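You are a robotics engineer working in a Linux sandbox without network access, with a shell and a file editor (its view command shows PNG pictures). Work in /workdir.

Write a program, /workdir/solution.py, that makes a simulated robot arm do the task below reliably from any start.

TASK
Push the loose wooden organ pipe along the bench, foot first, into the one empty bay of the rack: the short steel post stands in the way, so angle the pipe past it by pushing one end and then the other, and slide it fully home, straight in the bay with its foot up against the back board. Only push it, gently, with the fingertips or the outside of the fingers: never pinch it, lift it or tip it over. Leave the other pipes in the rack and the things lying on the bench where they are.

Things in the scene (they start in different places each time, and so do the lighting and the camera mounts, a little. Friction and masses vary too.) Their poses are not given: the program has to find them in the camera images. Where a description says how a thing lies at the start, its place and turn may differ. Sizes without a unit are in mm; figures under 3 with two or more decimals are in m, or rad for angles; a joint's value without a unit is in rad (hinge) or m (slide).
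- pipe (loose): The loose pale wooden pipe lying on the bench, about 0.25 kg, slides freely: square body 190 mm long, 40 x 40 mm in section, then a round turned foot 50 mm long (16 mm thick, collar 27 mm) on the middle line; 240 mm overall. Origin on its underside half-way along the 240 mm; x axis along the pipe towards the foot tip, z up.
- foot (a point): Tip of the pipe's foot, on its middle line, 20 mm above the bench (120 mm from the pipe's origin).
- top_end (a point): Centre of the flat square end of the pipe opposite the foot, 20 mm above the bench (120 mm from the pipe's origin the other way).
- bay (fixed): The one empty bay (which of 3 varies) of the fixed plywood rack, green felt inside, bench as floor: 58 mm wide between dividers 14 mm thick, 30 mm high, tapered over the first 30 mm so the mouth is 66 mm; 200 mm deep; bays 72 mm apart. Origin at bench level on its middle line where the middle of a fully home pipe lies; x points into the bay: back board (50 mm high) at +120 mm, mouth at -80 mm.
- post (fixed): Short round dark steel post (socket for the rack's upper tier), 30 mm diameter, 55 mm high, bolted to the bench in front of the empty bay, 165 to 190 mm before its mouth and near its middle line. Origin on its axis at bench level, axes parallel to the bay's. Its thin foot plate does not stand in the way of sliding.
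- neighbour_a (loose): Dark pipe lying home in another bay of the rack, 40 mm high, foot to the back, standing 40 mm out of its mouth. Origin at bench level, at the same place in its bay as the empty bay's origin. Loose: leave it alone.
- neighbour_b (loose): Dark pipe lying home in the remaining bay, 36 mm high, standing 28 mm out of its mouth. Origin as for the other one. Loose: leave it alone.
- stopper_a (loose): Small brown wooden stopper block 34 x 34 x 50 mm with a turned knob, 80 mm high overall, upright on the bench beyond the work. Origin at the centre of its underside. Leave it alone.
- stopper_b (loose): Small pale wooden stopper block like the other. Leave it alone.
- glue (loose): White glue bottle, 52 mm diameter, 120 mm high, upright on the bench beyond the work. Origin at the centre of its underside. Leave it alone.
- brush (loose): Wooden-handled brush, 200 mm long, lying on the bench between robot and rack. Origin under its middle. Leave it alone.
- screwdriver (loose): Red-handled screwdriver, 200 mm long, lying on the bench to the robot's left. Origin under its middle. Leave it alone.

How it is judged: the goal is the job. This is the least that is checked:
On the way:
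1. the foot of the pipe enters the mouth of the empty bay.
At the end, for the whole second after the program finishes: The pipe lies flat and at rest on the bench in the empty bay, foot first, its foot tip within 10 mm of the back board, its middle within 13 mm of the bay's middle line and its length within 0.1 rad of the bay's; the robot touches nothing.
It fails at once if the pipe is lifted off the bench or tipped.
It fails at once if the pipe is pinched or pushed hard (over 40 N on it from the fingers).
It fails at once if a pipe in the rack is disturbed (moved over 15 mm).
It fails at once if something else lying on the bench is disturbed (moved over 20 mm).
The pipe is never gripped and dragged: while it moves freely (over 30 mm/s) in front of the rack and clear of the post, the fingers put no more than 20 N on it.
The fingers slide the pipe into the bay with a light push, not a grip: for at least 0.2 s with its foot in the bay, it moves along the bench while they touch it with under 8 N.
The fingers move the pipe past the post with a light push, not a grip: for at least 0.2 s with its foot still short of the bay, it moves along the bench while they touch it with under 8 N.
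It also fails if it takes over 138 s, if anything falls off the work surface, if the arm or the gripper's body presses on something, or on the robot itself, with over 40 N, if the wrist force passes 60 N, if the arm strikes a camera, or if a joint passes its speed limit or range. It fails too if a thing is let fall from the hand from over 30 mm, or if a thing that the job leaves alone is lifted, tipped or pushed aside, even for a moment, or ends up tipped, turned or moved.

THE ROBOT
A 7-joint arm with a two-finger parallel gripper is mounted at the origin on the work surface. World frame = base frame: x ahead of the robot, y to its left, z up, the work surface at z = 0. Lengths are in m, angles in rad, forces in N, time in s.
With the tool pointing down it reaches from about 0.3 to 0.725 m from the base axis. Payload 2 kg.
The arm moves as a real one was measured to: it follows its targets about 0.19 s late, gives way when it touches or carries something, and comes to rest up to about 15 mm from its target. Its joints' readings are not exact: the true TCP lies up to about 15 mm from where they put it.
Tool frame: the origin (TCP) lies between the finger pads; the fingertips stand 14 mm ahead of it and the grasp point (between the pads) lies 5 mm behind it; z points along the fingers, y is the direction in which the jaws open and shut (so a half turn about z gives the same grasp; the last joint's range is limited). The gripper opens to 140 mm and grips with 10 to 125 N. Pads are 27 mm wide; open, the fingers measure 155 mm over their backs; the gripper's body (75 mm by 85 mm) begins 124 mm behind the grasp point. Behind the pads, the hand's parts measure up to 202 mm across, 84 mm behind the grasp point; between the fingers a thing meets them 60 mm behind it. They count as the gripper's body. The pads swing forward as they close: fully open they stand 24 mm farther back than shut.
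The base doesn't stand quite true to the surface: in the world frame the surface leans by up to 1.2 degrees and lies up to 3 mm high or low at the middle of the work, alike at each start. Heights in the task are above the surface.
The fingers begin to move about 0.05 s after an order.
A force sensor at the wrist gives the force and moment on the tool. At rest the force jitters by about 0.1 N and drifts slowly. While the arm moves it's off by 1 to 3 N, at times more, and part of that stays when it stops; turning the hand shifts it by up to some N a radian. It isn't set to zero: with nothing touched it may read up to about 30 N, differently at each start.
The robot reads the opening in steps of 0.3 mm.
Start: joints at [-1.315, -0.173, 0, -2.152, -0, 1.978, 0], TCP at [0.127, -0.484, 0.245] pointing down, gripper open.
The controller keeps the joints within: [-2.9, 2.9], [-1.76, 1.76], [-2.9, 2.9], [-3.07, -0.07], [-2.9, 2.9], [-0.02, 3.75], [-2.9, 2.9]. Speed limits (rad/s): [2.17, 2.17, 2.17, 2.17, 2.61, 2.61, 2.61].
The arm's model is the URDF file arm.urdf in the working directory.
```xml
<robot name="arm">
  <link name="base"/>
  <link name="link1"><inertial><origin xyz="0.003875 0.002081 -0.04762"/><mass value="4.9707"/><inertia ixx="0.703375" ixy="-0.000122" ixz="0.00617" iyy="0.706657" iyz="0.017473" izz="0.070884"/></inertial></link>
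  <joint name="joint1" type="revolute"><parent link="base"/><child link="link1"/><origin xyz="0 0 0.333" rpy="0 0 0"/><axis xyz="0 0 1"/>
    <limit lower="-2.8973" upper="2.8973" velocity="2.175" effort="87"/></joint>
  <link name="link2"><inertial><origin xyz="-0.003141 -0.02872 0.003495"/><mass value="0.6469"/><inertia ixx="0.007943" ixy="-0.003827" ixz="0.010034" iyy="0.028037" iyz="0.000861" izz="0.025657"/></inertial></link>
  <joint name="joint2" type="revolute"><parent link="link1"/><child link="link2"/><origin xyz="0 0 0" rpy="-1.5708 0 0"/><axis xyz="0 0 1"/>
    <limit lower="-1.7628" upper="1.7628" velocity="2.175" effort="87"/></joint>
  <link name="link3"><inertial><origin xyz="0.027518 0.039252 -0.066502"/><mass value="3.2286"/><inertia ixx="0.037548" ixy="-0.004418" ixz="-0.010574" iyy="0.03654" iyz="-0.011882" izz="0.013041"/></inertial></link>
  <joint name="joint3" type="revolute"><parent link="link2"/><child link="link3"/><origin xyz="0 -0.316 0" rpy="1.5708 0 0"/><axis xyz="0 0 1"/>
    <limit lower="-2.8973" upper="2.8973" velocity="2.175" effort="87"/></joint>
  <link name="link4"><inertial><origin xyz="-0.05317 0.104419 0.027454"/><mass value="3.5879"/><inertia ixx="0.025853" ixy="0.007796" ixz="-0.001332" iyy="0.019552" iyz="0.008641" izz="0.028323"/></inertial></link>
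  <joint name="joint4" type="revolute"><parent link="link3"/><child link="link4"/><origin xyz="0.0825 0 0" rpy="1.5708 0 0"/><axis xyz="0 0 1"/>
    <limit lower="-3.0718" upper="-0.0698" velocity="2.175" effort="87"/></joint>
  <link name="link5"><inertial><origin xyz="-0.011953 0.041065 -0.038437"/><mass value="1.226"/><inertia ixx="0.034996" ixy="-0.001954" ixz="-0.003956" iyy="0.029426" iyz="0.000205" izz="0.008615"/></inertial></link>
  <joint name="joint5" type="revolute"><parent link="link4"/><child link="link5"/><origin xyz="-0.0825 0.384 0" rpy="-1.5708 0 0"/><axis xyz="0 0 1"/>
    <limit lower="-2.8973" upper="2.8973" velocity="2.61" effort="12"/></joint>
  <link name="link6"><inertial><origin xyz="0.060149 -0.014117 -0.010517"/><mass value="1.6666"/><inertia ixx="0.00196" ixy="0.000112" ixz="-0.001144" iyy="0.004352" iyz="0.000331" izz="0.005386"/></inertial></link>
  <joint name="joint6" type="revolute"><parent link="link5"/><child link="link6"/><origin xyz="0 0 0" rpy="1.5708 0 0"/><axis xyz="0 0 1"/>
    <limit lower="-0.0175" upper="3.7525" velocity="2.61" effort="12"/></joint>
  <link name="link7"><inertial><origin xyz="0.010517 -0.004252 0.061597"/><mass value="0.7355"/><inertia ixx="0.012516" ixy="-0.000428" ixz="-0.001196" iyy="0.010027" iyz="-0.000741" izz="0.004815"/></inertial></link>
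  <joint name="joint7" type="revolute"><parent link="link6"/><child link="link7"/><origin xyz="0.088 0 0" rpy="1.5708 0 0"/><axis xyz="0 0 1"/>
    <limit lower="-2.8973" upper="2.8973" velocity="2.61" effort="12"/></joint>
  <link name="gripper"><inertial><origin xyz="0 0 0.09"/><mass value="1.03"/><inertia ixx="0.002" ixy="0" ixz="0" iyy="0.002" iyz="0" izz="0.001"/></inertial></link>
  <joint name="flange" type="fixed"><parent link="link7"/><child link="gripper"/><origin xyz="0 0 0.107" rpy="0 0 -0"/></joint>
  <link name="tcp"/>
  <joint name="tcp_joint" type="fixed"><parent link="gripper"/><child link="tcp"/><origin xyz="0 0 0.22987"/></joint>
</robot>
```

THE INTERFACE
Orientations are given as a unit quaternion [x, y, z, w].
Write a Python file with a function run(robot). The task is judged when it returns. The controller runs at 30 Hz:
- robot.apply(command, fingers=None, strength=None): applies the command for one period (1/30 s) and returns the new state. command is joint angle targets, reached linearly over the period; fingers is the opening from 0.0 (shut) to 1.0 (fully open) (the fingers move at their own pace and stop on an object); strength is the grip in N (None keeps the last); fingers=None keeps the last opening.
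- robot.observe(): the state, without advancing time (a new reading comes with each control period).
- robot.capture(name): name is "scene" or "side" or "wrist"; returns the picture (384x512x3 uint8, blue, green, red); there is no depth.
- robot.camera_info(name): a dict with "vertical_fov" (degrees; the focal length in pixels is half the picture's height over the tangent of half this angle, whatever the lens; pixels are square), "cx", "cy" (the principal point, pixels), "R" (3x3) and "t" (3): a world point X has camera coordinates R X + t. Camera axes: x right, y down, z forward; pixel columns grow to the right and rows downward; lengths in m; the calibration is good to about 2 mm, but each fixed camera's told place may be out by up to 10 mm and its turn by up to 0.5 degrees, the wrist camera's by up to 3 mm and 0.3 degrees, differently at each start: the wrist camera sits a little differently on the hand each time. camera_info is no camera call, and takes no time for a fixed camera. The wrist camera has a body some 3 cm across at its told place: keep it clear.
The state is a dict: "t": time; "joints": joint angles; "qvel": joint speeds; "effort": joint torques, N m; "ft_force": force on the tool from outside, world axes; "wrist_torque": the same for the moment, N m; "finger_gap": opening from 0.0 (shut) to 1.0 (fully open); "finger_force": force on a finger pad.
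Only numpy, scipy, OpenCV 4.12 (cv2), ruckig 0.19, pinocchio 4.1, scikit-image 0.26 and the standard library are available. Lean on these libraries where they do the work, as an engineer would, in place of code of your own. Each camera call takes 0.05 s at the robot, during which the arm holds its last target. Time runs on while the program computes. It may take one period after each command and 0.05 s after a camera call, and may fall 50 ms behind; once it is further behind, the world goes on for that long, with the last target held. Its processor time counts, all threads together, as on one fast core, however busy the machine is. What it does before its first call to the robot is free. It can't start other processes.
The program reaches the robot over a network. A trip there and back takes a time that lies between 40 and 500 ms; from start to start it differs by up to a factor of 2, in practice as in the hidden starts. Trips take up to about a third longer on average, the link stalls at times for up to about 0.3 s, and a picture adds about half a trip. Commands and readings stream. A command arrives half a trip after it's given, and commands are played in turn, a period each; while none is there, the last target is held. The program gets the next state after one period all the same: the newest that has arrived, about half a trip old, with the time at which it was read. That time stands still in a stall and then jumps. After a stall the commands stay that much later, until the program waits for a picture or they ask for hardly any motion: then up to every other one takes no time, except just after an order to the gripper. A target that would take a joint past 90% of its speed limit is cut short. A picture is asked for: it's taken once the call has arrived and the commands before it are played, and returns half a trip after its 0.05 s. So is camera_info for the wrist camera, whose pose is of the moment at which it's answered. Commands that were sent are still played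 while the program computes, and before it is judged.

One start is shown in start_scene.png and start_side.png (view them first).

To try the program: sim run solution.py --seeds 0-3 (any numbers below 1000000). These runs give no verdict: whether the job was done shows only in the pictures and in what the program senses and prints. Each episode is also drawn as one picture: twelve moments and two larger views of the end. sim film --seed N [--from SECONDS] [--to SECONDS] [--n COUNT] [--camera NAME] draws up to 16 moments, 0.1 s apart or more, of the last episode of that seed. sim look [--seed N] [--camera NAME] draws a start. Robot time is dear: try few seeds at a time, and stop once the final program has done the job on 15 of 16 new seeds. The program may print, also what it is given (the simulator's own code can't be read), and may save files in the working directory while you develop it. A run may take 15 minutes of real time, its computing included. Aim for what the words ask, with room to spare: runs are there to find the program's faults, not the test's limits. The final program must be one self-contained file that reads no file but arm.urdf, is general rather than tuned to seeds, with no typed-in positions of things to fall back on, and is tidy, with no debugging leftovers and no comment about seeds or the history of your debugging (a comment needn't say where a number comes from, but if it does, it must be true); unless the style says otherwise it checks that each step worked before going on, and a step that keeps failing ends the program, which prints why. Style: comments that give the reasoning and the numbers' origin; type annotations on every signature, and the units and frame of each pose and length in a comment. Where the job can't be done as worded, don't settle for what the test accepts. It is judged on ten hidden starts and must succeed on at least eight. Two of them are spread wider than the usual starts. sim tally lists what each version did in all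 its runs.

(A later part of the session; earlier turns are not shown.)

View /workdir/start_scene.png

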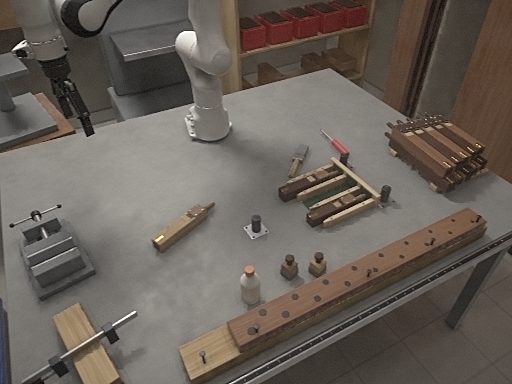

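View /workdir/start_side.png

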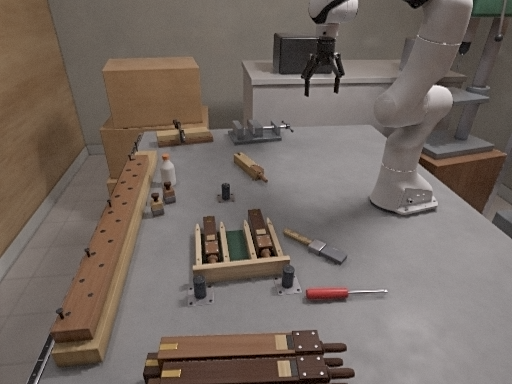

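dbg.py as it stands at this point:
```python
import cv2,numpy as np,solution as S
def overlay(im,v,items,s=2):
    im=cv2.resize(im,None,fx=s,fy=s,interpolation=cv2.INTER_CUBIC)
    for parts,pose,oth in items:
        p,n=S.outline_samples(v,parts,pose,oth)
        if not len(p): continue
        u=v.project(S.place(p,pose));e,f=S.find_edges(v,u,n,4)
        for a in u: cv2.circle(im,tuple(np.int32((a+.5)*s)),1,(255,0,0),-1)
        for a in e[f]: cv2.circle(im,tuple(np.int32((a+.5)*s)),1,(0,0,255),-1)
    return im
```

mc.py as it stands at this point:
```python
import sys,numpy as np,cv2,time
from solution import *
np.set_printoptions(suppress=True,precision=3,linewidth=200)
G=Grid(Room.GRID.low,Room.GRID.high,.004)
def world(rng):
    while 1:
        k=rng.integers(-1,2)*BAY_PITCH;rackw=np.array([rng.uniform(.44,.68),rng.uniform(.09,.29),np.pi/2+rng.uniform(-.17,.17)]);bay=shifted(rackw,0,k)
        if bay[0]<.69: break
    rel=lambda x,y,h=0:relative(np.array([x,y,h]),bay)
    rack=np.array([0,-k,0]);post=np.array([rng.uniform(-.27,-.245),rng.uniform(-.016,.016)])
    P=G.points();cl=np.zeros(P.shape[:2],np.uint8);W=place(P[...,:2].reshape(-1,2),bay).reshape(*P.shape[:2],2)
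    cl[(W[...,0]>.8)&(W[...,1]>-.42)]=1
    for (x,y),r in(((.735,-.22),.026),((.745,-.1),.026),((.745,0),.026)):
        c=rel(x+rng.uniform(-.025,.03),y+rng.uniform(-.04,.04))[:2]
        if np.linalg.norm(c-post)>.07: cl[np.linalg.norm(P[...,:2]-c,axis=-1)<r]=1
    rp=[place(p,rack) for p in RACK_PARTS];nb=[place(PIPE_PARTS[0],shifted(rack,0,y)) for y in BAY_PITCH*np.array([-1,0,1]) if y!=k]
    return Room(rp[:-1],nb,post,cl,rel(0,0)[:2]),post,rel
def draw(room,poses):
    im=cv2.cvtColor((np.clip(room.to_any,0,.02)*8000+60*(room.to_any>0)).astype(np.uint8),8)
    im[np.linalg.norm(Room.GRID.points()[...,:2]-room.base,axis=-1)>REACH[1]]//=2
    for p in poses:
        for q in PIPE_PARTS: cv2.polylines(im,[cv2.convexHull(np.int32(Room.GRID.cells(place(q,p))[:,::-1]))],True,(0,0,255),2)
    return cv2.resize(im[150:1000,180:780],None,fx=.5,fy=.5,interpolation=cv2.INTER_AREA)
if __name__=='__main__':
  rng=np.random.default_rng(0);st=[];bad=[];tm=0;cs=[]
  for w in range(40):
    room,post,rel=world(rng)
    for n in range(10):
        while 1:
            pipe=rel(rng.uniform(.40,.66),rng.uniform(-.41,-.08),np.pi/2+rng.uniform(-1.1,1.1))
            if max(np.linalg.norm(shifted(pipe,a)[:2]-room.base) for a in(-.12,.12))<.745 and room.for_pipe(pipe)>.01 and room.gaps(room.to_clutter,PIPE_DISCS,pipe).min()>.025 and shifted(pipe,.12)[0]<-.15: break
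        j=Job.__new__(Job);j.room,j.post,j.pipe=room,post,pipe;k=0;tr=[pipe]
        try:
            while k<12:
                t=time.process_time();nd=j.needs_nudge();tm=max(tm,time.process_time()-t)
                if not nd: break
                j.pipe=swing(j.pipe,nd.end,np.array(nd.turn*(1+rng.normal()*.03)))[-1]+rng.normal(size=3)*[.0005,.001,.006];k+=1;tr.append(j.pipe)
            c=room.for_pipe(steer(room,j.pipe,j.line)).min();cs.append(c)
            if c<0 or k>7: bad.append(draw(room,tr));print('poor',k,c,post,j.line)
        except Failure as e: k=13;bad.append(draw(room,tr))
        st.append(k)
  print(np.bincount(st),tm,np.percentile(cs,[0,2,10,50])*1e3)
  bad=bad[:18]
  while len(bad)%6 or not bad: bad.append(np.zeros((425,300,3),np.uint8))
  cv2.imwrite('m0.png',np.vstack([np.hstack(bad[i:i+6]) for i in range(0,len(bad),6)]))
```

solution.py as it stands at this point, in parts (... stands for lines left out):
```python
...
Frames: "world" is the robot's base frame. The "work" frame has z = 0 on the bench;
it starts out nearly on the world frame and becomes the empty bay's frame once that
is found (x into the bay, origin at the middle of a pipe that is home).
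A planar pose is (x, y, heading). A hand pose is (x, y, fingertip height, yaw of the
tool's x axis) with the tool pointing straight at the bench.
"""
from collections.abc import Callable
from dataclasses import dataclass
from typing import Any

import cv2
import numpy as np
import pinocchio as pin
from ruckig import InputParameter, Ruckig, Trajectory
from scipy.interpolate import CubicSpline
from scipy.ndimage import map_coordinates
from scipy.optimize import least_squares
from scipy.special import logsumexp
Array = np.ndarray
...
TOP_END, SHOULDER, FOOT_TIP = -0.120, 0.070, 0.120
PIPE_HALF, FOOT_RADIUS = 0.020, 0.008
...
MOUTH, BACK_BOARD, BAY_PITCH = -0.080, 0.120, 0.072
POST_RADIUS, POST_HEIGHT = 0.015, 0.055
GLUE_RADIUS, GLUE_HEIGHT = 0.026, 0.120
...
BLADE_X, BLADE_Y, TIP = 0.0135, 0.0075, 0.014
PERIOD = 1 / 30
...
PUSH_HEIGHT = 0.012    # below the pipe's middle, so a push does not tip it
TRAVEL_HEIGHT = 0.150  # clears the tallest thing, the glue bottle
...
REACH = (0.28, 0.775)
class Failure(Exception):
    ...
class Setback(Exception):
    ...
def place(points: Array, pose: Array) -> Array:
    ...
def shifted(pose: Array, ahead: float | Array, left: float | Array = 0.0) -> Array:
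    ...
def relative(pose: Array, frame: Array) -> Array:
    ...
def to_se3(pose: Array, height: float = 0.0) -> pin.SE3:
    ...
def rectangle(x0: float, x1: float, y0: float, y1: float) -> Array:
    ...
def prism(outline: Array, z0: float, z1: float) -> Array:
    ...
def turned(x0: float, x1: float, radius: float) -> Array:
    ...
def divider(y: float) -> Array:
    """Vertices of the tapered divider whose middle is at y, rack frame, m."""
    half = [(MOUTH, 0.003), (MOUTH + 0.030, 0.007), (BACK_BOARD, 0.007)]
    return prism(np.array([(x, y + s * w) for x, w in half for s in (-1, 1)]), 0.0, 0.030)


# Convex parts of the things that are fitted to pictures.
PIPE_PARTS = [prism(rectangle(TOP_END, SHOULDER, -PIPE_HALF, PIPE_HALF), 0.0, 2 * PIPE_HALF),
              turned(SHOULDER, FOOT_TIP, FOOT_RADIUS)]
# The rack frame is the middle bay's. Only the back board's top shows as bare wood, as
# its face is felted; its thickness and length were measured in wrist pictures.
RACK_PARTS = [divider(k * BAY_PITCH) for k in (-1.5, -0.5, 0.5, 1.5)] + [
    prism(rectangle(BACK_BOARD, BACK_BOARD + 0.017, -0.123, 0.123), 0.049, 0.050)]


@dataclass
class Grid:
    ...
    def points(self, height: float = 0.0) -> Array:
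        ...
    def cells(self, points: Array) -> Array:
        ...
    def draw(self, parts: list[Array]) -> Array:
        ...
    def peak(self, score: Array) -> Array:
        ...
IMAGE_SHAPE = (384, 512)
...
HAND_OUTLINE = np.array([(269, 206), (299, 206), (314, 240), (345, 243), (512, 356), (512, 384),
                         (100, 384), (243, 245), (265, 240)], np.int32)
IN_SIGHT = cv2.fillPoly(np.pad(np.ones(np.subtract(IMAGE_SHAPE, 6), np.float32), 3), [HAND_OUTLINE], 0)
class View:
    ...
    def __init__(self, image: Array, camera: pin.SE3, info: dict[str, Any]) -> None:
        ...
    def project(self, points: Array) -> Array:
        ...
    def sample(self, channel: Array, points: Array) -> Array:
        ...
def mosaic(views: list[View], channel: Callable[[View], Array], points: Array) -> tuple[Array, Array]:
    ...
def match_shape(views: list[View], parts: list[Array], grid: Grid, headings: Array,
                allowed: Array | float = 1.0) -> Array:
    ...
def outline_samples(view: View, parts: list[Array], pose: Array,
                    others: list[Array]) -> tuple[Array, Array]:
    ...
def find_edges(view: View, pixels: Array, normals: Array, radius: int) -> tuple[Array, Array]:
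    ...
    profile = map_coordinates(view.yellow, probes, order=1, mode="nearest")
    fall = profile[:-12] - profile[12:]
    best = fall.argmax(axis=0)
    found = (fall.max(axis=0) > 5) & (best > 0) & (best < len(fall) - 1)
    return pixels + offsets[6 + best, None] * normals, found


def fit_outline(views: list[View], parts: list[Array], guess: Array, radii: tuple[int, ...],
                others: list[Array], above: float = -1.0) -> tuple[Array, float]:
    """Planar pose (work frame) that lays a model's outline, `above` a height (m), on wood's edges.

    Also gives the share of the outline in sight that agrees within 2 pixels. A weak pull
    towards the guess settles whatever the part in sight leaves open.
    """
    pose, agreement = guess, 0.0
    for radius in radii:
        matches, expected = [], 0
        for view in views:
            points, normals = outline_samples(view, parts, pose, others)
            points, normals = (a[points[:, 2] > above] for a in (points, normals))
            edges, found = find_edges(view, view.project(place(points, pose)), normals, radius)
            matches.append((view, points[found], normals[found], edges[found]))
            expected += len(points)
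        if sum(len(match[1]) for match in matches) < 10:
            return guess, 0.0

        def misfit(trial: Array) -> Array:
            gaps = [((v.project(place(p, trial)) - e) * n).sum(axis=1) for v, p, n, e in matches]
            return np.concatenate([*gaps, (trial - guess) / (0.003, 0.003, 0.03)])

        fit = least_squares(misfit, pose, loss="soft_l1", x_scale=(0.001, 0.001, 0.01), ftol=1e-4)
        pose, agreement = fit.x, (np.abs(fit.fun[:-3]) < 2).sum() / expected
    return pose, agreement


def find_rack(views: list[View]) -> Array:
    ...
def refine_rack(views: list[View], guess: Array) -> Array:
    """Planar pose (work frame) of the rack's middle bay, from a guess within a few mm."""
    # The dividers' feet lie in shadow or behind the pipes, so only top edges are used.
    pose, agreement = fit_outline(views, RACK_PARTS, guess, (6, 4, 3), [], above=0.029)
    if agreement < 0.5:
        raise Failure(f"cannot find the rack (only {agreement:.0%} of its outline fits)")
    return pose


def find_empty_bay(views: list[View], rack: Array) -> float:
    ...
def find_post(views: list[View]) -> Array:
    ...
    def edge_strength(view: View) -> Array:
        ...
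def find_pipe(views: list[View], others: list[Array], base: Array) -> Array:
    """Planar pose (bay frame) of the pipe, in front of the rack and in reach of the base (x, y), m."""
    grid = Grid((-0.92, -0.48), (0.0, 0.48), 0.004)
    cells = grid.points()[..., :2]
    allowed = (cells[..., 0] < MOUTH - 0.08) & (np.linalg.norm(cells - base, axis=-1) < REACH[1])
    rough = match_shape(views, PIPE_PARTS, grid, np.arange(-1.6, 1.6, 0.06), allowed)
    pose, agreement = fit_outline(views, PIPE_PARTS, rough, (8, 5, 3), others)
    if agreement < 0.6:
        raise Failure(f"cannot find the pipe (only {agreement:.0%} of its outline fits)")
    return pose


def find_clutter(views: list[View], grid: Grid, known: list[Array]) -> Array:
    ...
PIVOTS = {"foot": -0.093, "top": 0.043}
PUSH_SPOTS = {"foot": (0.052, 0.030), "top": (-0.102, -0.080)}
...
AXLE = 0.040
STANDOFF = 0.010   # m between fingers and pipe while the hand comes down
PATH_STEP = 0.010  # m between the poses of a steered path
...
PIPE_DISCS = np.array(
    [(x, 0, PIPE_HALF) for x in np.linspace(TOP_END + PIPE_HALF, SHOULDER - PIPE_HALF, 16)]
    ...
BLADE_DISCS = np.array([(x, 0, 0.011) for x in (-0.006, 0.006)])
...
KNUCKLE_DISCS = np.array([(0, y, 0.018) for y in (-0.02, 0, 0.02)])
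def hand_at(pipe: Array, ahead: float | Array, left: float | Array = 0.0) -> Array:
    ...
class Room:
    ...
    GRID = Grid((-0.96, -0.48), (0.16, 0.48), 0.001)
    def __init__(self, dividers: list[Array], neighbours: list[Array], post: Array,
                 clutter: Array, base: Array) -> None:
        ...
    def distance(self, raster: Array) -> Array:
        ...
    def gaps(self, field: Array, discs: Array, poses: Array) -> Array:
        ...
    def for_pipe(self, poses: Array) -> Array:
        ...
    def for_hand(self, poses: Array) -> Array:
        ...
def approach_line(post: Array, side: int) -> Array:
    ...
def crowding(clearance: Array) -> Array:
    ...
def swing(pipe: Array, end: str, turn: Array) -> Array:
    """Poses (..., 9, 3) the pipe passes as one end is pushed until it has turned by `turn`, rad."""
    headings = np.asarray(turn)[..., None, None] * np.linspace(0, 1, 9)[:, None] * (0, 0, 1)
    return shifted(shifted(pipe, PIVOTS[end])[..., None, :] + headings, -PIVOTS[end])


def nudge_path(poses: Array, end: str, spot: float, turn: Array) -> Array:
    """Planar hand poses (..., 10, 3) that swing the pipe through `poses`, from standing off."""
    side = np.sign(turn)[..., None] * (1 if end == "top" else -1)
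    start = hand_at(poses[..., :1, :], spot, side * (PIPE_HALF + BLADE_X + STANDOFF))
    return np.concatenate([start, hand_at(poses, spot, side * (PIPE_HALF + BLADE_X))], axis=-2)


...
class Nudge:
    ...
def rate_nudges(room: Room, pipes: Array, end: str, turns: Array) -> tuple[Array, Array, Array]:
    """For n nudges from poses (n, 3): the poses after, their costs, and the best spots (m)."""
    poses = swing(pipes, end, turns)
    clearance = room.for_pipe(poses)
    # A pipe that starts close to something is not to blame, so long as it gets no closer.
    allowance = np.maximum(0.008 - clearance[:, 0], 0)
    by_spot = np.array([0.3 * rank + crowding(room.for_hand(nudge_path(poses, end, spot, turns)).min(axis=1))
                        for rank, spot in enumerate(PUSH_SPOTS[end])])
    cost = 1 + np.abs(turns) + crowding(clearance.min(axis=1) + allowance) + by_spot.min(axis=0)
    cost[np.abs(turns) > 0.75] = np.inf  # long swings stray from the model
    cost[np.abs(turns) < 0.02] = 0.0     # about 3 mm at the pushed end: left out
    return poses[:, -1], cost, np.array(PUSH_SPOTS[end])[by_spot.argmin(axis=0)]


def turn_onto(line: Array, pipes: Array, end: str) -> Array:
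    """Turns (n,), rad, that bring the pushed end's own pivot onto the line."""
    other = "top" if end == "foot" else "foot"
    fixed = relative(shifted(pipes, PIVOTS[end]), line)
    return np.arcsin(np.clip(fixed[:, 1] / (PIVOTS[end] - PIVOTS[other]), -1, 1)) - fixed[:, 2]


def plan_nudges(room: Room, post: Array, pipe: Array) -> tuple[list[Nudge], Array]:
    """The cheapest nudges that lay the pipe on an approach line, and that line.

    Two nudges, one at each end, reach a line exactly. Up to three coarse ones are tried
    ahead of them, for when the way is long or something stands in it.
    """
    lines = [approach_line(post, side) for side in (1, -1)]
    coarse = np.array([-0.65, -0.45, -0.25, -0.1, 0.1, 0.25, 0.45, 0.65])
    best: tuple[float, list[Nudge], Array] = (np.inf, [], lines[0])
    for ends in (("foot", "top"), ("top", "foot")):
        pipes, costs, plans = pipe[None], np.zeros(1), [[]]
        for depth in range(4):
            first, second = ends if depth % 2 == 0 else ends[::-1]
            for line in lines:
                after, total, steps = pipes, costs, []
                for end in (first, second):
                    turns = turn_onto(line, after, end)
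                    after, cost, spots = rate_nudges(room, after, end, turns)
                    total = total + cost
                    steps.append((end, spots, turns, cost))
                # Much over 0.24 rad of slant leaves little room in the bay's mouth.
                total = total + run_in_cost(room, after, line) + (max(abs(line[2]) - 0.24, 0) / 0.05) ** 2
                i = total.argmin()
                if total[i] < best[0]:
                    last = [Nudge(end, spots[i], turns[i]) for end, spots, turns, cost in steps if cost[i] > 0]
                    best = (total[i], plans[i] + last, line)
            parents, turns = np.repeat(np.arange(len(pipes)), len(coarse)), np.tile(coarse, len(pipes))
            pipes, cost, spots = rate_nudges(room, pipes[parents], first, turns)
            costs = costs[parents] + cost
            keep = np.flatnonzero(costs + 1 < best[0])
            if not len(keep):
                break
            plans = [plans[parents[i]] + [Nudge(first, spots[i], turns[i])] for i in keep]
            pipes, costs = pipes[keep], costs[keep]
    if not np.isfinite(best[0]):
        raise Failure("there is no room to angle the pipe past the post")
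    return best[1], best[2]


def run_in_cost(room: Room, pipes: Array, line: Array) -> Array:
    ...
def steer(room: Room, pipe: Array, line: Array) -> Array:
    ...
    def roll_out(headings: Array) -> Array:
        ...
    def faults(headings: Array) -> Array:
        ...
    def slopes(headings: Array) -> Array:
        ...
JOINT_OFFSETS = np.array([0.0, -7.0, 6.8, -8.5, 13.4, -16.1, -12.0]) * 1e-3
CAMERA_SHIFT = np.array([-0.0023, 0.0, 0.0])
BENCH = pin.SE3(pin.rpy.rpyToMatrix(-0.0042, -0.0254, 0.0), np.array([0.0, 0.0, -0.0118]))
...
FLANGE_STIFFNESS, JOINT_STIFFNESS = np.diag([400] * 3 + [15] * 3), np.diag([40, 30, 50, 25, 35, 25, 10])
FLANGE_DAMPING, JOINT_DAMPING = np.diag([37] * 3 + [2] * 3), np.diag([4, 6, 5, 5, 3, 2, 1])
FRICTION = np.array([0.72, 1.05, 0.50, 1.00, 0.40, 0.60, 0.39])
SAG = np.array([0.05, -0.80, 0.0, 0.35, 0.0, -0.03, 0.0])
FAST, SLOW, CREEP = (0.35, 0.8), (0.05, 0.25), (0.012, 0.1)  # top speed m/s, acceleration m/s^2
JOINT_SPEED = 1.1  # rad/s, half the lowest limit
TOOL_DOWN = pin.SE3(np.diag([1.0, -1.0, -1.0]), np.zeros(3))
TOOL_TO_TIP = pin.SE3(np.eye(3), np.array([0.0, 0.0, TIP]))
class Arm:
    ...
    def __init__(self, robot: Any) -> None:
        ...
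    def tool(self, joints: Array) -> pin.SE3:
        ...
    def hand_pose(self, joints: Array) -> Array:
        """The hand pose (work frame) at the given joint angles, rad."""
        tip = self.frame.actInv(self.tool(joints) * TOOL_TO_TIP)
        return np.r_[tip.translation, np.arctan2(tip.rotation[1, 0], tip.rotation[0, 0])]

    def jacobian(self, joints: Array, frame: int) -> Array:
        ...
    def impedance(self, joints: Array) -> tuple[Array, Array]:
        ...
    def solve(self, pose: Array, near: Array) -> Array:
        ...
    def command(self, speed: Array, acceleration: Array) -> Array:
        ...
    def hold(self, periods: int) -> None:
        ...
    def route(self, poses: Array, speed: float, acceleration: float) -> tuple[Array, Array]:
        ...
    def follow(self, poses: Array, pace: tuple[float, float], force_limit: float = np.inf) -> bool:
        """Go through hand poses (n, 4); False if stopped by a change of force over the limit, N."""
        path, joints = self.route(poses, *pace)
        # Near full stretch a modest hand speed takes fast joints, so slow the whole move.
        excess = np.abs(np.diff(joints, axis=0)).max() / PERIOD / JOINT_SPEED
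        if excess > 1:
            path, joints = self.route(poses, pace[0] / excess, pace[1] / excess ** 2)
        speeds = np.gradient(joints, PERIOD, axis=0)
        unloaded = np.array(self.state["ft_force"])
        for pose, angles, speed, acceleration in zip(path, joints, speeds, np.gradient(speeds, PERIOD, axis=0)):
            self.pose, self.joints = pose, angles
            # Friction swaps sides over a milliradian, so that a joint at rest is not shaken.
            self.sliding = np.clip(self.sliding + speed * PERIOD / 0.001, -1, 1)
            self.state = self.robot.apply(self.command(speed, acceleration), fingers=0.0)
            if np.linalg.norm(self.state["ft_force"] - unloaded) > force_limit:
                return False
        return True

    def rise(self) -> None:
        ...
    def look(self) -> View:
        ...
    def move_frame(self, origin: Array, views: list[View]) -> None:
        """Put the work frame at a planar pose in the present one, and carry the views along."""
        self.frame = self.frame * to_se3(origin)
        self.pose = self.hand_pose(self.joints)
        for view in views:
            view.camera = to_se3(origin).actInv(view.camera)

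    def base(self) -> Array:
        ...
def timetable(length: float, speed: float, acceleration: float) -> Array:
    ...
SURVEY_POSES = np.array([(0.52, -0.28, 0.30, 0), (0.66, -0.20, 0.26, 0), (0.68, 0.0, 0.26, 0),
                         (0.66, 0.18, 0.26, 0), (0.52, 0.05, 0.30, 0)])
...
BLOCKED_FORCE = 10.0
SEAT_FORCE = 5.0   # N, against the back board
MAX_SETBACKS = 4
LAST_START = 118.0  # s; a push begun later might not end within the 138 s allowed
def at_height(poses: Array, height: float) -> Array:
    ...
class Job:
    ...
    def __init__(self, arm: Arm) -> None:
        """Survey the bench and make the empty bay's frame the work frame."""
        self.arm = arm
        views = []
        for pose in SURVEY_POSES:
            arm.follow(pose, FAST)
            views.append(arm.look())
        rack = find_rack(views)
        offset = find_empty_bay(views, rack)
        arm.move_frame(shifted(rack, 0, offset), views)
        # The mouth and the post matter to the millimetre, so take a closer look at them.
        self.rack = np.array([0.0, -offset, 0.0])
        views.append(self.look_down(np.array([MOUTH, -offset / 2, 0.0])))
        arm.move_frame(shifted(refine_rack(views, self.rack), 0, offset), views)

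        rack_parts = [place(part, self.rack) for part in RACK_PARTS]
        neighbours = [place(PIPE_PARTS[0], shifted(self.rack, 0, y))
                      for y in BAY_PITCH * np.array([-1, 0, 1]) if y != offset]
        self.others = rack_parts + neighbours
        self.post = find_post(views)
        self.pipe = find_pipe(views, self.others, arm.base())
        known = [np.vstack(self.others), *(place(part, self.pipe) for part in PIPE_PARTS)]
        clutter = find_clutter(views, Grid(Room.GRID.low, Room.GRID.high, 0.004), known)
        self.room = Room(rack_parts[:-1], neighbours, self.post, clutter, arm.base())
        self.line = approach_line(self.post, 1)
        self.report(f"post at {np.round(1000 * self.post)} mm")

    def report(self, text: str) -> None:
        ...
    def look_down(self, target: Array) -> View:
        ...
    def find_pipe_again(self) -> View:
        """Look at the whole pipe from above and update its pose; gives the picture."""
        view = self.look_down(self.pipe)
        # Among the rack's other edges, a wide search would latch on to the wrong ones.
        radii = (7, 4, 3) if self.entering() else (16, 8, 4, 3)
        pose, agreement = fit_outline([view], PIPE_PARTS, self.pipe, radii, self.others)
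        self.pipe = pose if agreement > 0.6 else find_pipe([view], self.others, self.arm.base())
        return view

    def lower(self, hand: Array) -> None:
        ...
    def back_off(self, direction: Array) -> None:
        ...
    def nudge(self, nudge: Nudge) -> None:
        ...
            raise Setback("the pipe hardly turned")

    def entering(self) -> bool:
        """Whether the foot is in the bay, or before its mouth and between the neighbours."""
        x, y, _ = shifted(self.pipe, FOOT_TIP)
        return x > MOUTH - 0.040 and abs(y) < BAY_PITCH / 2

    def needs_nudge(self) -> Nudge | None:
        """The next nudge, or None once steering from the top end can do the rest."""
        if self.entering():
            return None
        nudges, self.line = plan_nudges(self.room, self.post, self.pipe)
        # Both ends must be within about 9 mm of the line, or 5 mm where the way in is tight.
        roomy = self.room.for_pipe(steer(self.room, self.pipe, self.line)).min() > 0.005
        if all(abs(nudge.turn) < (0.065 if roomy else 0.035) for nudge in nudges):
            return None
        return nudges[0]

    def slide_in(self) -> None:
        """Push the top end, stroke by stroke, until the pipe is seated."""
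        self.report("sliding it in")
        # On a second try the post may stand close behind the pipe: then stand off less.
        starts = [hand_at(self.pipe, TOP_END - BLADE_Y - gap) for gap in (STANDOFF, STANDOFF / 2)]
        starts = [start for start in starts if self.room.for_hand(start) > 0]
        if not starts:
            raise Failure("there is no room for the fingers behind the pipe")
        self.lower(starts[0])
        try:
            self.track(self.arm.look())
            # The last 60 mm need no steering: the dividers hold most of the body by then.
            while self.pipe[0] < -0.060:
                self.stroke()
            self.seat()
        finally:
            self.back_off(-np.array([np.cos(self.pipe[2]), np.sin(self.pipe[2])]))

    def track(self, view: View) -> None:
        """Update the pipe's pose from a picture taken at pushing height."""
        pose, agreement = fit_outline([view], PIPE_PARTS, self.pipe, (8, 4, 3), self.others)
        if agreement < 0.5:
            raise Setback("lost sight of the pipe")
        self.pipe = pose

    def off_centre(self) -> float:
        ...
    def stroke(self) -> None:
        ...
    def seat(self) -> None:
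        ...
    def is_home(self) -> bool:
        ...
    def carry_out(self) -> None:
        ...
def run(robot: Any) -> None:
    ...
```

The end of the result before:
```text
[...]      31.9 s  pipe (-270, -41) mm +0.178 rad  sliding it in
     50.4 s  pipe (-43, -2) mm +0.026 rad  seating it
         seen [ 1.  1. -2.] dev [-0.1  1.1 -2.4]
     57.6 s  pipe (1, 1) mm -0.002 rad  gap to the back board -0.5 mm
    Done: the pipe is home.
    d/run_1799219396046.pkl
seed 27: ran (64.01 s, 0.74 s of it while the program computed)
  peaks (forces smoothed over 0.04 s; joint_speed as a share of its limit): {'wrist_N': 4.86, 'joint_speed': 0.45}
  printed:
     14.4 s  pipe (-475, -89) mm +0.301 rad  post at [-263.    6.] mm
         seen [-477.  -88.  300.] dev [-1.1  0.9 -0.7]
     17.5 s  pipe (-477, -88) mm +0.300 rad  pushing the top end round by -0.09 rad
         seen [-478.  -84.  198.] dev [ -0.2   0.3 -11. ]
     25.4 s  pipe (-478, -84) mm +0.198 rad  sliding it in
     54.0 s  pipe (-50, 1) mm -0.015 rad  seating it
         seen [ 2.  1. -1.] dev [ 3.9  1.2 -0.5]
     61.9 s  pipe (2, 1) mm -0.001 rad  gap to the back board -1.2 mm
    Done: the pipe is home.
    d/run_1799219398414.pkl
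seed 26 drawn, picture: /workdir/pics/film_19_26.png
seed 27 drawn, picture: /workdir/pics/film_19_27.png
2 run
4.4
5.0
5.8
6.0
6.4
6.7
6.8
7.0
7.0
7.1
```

```bash
cd /workdir; cat > t4.py <<'E'
import pickle,numpy as np,cv2,pinocchio as pin
from solution import *
from dbg import overlay
L=pickle.load(open('d/run_1799219357660.pkl','rb'));V=L['views']
i=[k for k,w in enumerate(V) if w['pose'][2]<.05][0];w=V[i];p=V[i-1]['pipe']
v=View(w['im'],pin.SE3(np.linalg.inv(w['frame'])@w['cam']),w['lens']);print(w['pose'],w['want'])
oth=[place(x,L['rack']) for x in RACK_PARTS]
print(fit_outline([v],PIPE_PARTS,p,(8,4,3),oth),fit_outline([v],PIPE_PARTS,p,(8,4,3),[]),[np.abs(v.project(o)).max() for o in oth])
cv2.imwrite('m0.png',np.hstack([overlay(w['im'],v,[(PIPE_PARTS,p,[])]),cv2.cvtColor(cv2.resize(np.clip(v.yellow*4+60,0,255).astype(np.uint8),None,fx=2,fy=2),8)]))
E
python3 t4.py
```

View /workdir/m0.png

```text
[-0.70019602 -0.1804307   0.01258714 -1.30980005] [-0.70123971 -0.18123097  0.012      -1.31230692]
(array([-0.56850397, -0.14531386,  0.25590666]), np.float64(0.36283185840707965)) (array([-0.56850397, -0.14531386,  0.25590666]), np.float64(0.36283185840707965)) [np.float64(1099.364996189115), np.float64(1175.8870506839908), np.float64(1263.2759140266876), np.float64(1364.0232821718462), np.float64(1503.8119341315803)]
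```

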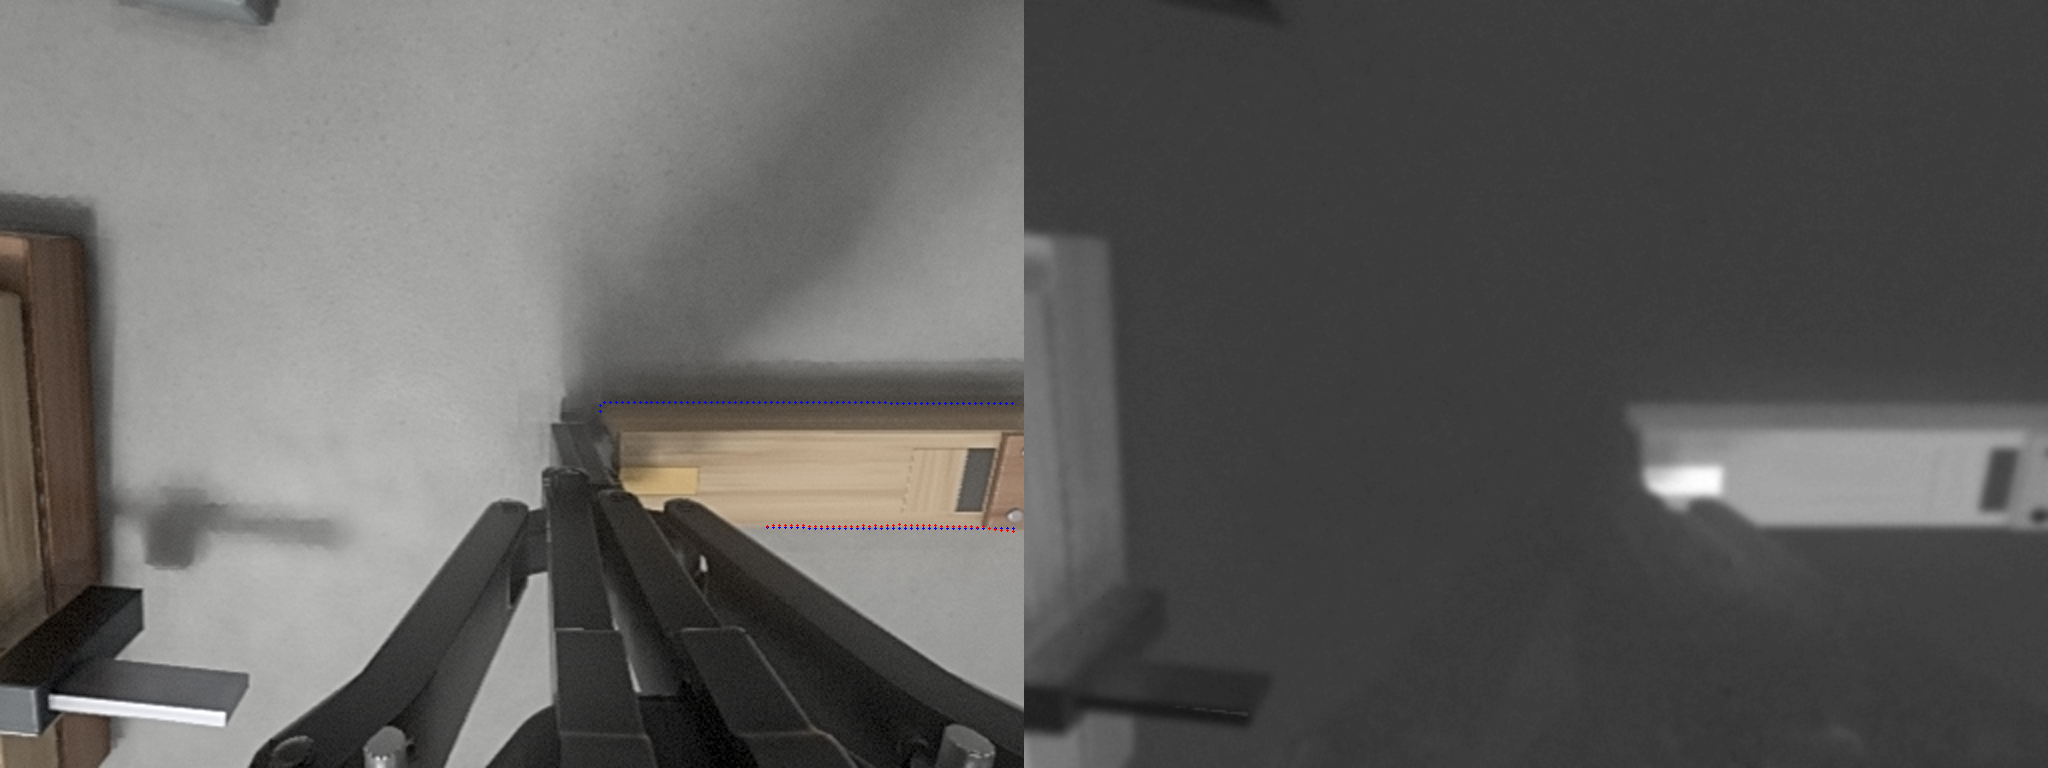

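```bash
cd /workdir; python3 - <<'E'
s=open('solution.py').read()
def rep(a,b,n=1):
    global s
    assert s.count(a)==n,a
    s=s.replace(a,b)
rep('''# The rack frame is the middle''','''PIPE_TOP = [prism(rectangle(TOP_END, SHOULDER, -PIPE_HALF, PIPE_HALF), 2 * PIPE_HALF, 2 * PIPE_HALF)]
# The rack frame is the middle''')
rep('''def fit_outline(views: list[View], parts: list[Array], guess: Array, radii: tuple[int, ...],
                others: list[Array], above: float = -1.0) -> tuple[Array, float]:
    """Planar pose (work frame) that lays a model's outline, `above` a height (m), on wood's edges.

    Also gives the share of the outline in sight that agrees within 2 pixels. A weak pull
    towards the guess settles whatever the part in sight leaves open.
''','''def fit_outline(views: list[View], models: list[list[Array]], guess: Array, radii: tuple[int, ...],
                others: list[Array], above: float = -1.0) -> tuple[Array, float]:
    """Planar pose (work frame) that lays the outlines of a thing's models on the edges of wood.

    Edges are sought within each of the `radii` (pixels) in turn, and only `above` a height
    (m). Also gives the share of the outline in sight that agrees within 2 pixels. A weak
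    pull towards the guess settles whatever the part in sight leaves open.
''')
rep('''        for view in views:
            points, normals = outline_samples''','''        for view, parts in product(views, models):
            points, normals = outline_samples''')
rep('from typing import Any','from itertools import product\nfrom typing import Any')
rep('fit_outline(views, RACK_PARTS,','fit_outline(views, [RACK_PARTS],')
rep('fit_outline(views, PIPE_PARTS,','fit_outline(views, [PIPE_PARTS],')
rep('fit_outline([view], PIPE_PARTS, self.pipe, radii','fit_outline([view], [PIPE_PARTS], self.pipe, radii')
rep('''        pose, agreement = fit_outline([view], PIPE_PARTS, self.pipe, (8, 4, 3), self.others)
        if agreement < 0.5:
            raise Setback("lost sight of the pipe")
        self.pipe = pose
''','''        # The camera sees one side of the pipe. When that is lit its lower edge shows, and
        # when it is in shadow its upper edge does, so only half the outline may be found.
        pose, agreement = fit_outline([view], [PIPE_PARTS, PIPE_TOP], self.pipe, (6, 4, 3), self.others)
        if agreement > 0.3:
            self.pipe, self.blind_looks = pose, 0
            return
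        # A stroke ends within about 2 mm of its plan, so two may be made unseen.
        self.blind_looks += 1
        if self.blind_looks > 2:
            raise Setback("lost sight of the pipe")
''')
rep('''        self.lower(starts[0])
''','''        self.lower(starts[0])
        self.blind_looks = 0
''')
rep('''        self.line = approach_line(self.post, 1)
''','''        self.line = approach_line(self.post, 1)  # the side is chosen along with the nudges
        self.blind_looks = 0                     # looks in a row that missed the pipe
''')
rep('np.linspace(0, 1, 9)[:, None]','np.linspace(0, 1, 15)[:, None]')
rep('(..., 9, 3)','(..., 15, 3)');rep('(..., 10, 3)','(..., 16, 3)')
rep('''    cost[np.abs(turns) > 0.75] = np.inf  # long swings stray from the model
    cost[np.abs(turns) < 0.02] = 0.0     # about 3 mm at the pushed end: left out
''','''    # The pivot is only good to a few percent, and the wrist must be able to follow round.
    cost[(np.abs(turns) > 1.1) | (np.abs(poses[:, -1, 2]) > 1.5)] = np.inf
    cost[np.abs(turns) < 0.02] = 0.0  # about 3 mm at the pushed end: left out
''')
rep('np.array([-0.65, -0.45, -0.25, -0.1, 0.1, 0.25, 0.45, 0.65])','np.array([-1.0, -0.7, -0.4, -0.15, 0.15, 0.4, 0.7, 1.0])')
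rep('''            if np.linalg.norm(self.state["ft_force"] - unloaded) > force_limit:
''','''            # Turning the hand shifts the sensor's zero, by up to about 7 N a radian in trials.
            if np.linalg.norm(self.state["ft_force"] - unloaded) > force_limit + 8 * abs(pose[3] - path[0, 3]):
''')
rep('''        return np.r_[tip.translation, np.arctan2(tip.rotation[1, 0], tip.rotation[0, 0])]
''','''        # Yaw runs from -3/2 pi to pi/2, which is centred on its value beside a pipe in the bay.
        return np.r_[tip.translation, np.arctan2(tip.rotation[0, 0], -tip.rotation[1, 0]) - np.pi / 2]
''')
open('solution.py','w').write(s)
E
cat > t5.py <<'E'
import pickle,glob,numpy as np,cv2,pinocchio as pin
from solution import *
np.set_printoptions(suppress=True,precision=2,linewidth=220)
rng=np.random.default_rng(0)
for f in sorted(glob.glob('d/run*')):
    L=pickle.load(open(f,'rb'));V=L['views'];off=-L['rack'][1];A=[];Dv=[]
    oth=[place(x,L['rack']) for x in RACK_PARTS]+[place(PIPE_PARTS[0],shifted(L['rack'],0,y)) for y in BAY_PITCH*np.array([-1,0,1]) if y!=off]
    for i,w in enumerate(V):
        if w['pose'][2]>.05: continue
        p=w.get('pipe',V[i-1].get('pipe') if V[i-1]['pose'][2]>.05 else None)
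        if p is None: continue
        v=View(w['im'],pin.SE3(np.linalg.inv(w['frame'])@w['cam']),w['lens'])
        q,a=fit_outline([v],[PIPE_PARTS,PIPE_TOP],shifted(p,0,rng.choice([-.003,.003]))+[0,0,rng.normal()*.01],(6,4,3),oth);A.append(a);Dv.append(relative(q,p)*1e3)
    print(np.array(A),np.abs(Dv).max(0))
E
python3 t5.py; python3 mc.py | tail -1
```

```text
[0.7  0.69 0.69 0.7  0.7  0.7  0.7  0.68 0.61 0.57 0.46 0.37] [0.67 0.84 9.39]
[0.73 0.75 0.72 0.76 0.8  0.8  0.67 0.66 0.59 0.55] [0.26 0.41 5.66]
[0.74 0.75 0.73 0.73 0.71 0.76 0.81 0.82 0.85 0.74] [0.45 0.75 5.23]
[0.69 0.66 0.61 0.67 0.59 0.63 0.48 0.46 0.41 0.41] [0.92 1.06 4.42]
[0.8  0.81 0.78 0.75 0.73 0.73 0.78 0.8  0.81 0.81 0.86 0.86 0.86 0.85 0.84] [0.84 0.59 3.26]
[0.78 0.78 0.77 0.74 0.73 0.73 0.75 0.73 0.7  0.59 0.51 0.41] [0.73 0.39 2.72]
[0.69 0.69 0.69 0.68 0.68 0.61 0.54 0.4  0.3 ] [4.49 0.68 7.38]
[0.82 0.77 0.77 0.77 0.74 0.74 0.72 0.73 0.74 0.74 0.86 0.75] [0.78 0.42 2.97]
[0.57 0.6  0.59 0.59 0.58] [0.2  0.85 8.48]
[0.72 0.73 0.7  0.73 0.73 0.67 0.64 0.56 0.43] [0.73 0.35 3.27]
[0.98 0.97 0.97 0.92 0.89 0.87 0.92 0.93 0.9  0.94 0.93 0.91] [0.94 0.24 5.46]
[  2  35 225  85  24  11   0   1   0   0   0   0   0  17] 0.4104322179999995 [-8.244  3.222  5.368  6.754]
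```

```bash
cd /workdir; sed -i 's/if agreement > 0.3:/if agreement > 0.25:/' solution.py; sed -i 's/rng=np.random.default_rng(0);st/rng=np.random.default_rng(0);r2=np.random.default_rng(1);st/; s/(1+rng.normal()\*.03)))\[-1\]+rng.normal/(1+r2.normal()*.03)))[-1]+r2.normal/' mc.py; python3 mc.py
```

View /workdir/m0.png

```text
poor 9 0.006416739674562934 [-0.258  0.001] [-0.055  0.    -0.239]
[  1  43 230  81  32   5   0   2   0   1   0   0   0   5] 0.4569014359999999 [0.91  1.981 4.578 6.488]
```

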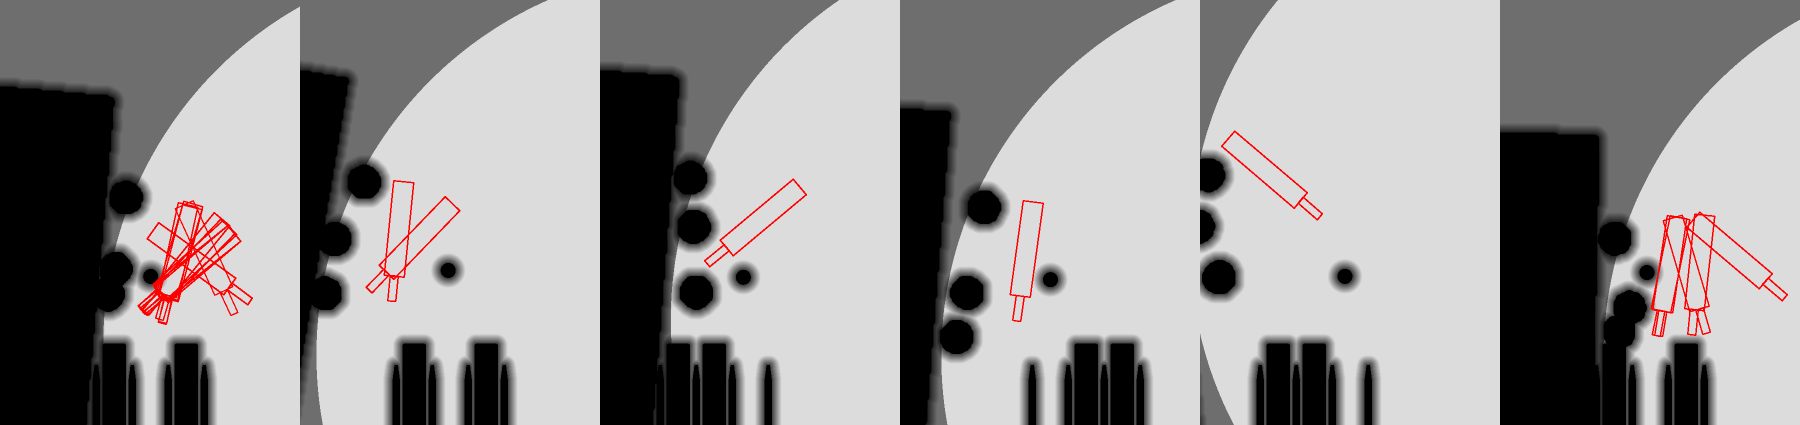

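```bash
cd /workdir; python3 - <<'E'
s=open('solution.py').read()
def rep(a,b,n=1):
    global s
    assert s.count(a)==n,a
    s=s.replace(a,b)
rep('''def plan_nudges(room: Room, post: Array, pipe: Array) -> tuple[list[Nudge], Array]:
    """The cheapest nudges that lay the pipe on an approach line, and that line.
''','''def plan_nudges(room: Room, lines: list[Array], pipe: Array) -> tuple[list[Nudge] | None, Array]:
    """The cheapest nudges (None if all are barred) that lay the pipe on a line, and that line.
''')
rep('''    lines = [approach_line(post, side) for side in (1, -1)]
''','')
rep('best: tuple[float, list[Nudge], Array] = (np.inf, [], lines[0])','best: tuple[float, list[Nudge] | None, Array] = (np.inf, None, lines[0])')
rep('''    if not np.isfinite(best[0]):
        raise Failure("there is no room to angle the pipe past the post")
''','')
rep('''        self.line = approach_line(self.post, 1)  # the side is chosen along with the nudges
        self.blind_looks = 0                     # looks in a row that missed the pipe
''','''        self.lines = [approach_line(self.post, side) for side in (1, -1)]
        self.line = self.lines[0]  # the one in use is chosen along with the nudges
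        self.blind_looks = 0       # looks in a row that missed the pipe
''')
a=s.index('    def needs_nudge(');b=s.index('    def slide_in(')
s=s[:a]+'''    def room_to_steer(self, line: Array) -> float:
        """Least clearance (m) of pipe and hand if the pipe is steered home from where it lies."""
        path = steer(self.room, self.pipe, line)
        hands = hand_at(path, TOP_END - BLADE_Y)
        return min(self.room.for_pipe(path).min(), self.room.for_hand(hands).min())

    def needs_nudge(self) -> Nudge | None:
        """The next nudge, or None once steering from the top end can do the rest."""
        if self.entering():
            return None
        nudges, self.line = plan_nudges(self.room, self.lines, self.pipe)
        if nudges is None or len(nudges) > 2:
            # The direct nudges may be blocked though the pipe lies near enough to be steered.
            for line in self.lines:
                _, left, heading = relative(shifted(self.pipe, AXLE), line)
                if abs(left) < 0.04 and abs(heading) < 0.45 and self.room_to_steer(line) > 0.003:
                    self.line = line
                    return None
        if nudges is None:
            raise Failure("there is no room to angle the pipe past the post")
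        # Both ends must be within about 9 mm of the line, or 5 mm where the way in is tight.
        tolerance = 0.065 if self.room_to_steer(self.line) > 0.005 else 0.035
        return nudges[0] if any(abs(nudge.turn) > tolerance for nudge in nudges) else None

'''+s[b:]
open('solution.py','w').write(s)
E
sed -i 's/j.room,j.post,j.pipe=room,post,pipe;/j.room,j.post,j.pipe=room,post,pipe;j.lines=[approach_line(post,s) for s in(1,-1)];/' mc.py; python3 mc.py;  cat solution.py wrap.txt > dev.py; sim run dev.py --seeds 14 > o1;  sim run dev.py --seeds 61 >> o1;sim run dev.py --seeds 10 >> o1; grep -v trk o1; grep trk o1 | awk '{print $NF}' | sort -n | head -5
```

```text
poor 8 0.006046462478669457 [-0.251  0.   ] [-0.055  0.    -0.244]
[  1  36 233  89  30   4   1   0   1   0   0   0   0   5] 0.43480697700000004 [0.202 1.953 5.    6.524]
seed 14: ran (107.16 s, 1.81 s of it while the program computed)
  peaks (forces smoothed over 0.04 s; joint_speed as a share of its limit): {'wrist_N': 5.06, 'joint_speed': 0.45}
  printed:
     12.6 s  pipe (-649, -97) mm -1.072 rad  post at [-245.   -6.] mm
         seen [ -647.   -98. -1074.] dev [ 1.3  1.  -1.4]
     16.3 s  pipe (-647, -98) mm -1.074 rad  pushing the foot end round by +0.70 rad
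         seen [-606.  -50. -366.] dev [-0.8 -0.9  7.4]
     26.9 s  pipe (-606, -50) mm -0.366 rad  pushing the top end round by +1.00 rad
         seen [-601.  -88.  641.] dev [1.7 3.  7.6]
     39.6 s  pipe (-601, -88) mm +0.641 rad  pushing the foot end round by -0.62 rad
         seen [-583. -140.   18.] dev [-0.4  1.5 -7. ]
     50.0 s  pipe (-583, -140) mm +0.018 rad  pushing the top end round by +0.27 rad
         seen [-581. -149.  289.] dev [ 0.2  2.2 -1.7]
     58.8 s  pipe (-581, -149) mm +0.289 rad  sliding it in
     91.4 s  pipe (-30, -3) mm +0.072 rad  setback: lost sight of the pipe
         seen [-29.  -6.  66.] dev [ 1.2 -2.6 -5.7]
     94.3 s  pipe (-29, -6) mm +0.066 rad  sliding it in
     98.2 s  pipe (-29, -6) mm +0.066 rad  seating it
         seen [ 2. -4. -5.] dev [ 1.  -3.8 -5. ]
    105.3 s  pipe (2, -4) mm -0.005 rad  gap to the back board -0.4 mm
    Done: the pipe is home.
    d/run_1799219862994.pkl
seed 14 drawn, picture: /workdir/pics/film_20_14.png
1 run
seed 61: ran (57.51 s, 0.8 s of it while the program computed)
  peaks (forces smoothed over 0.04 s; joint_speed as a share of its limit): {'wrist_N': 3.82, 'joint_speed': 0.46}
  printed:
     13.4 s  pipe (-316, 128) mm +0.966 rad  post at [-269.  -10.] mm
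         seen [-316.  126.  964.] dev [-1.2 -0.6 -2.5]
     16.6 s  pipe (-316, 126) mm +0.964 rad  pushing the foot end round by -1.10 rad
         seen [-276.   39. -156.] dev [  0.6   1.8 -21.8]
     29.4 s  pipe (-276, 39) mm -0.156 rad  sliding it in
     48.1 s  pipe (-50, 1) mm -0.015 rad  seating it
         seen [ 1. -1.  1.] dev [-0.6 -1.   0.8]
     55.5 s  pipe (1, -1) mm +0.001 rad  gap to the back board 0.2 mm
    Done: the pipe is home.
    d/run_1799219897143.pkl
seed 61 drawn, picture: /workdir/pics/film_21_61.png
1 run
seed 10: ran (74.5 s, 0.88 s of it while the program computed)
  peaks (forces smoothed over 0.04 s; joint_speed as a share of its limit): {'wrist_N': 2.82, 'joint_speed': 0.4}
  printed:
     13.8 s  pipe (-394, -171) mm +0.225 rad  post at [-265.    9.] mm
         seen [-394. -171.  224.] dev [ 0.3 -0.4 -1.1]
     16.8 s  pipe (-394, -171) mm +0.224 rad  pushing the top end round by -0.92 rad
         seen [-385. -134. -699.] dev [-0.4 -0.6 -1.3]
     28.8 s  pipe (-385, -134) mm -0.699 rad  pushing the foot end round by +0.88 rad
         seen [-365.  -58.  186.] dev [ 0.1 -0.6  4. ]
     40.0 s  pipe (-365, -58) mm +0.186 rad  sliding it in
     65.1 s  pipe (-33, -3) mm +0.050 rad  seating it
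         seen [4. 1. 8.] dev [-0.7  0.8  8. ]
     72.5 s  pipe (4, 1) mm +0.008 rad  gap to the back board -1.4 mm
    Done: the pipe is home.
    d/run_1799219940436.pkl
seed 10 drawn, picture: /workdir/pics/film_22_10.png
1 run
-1.2
-0.0
2.1
2.5
4.3
```

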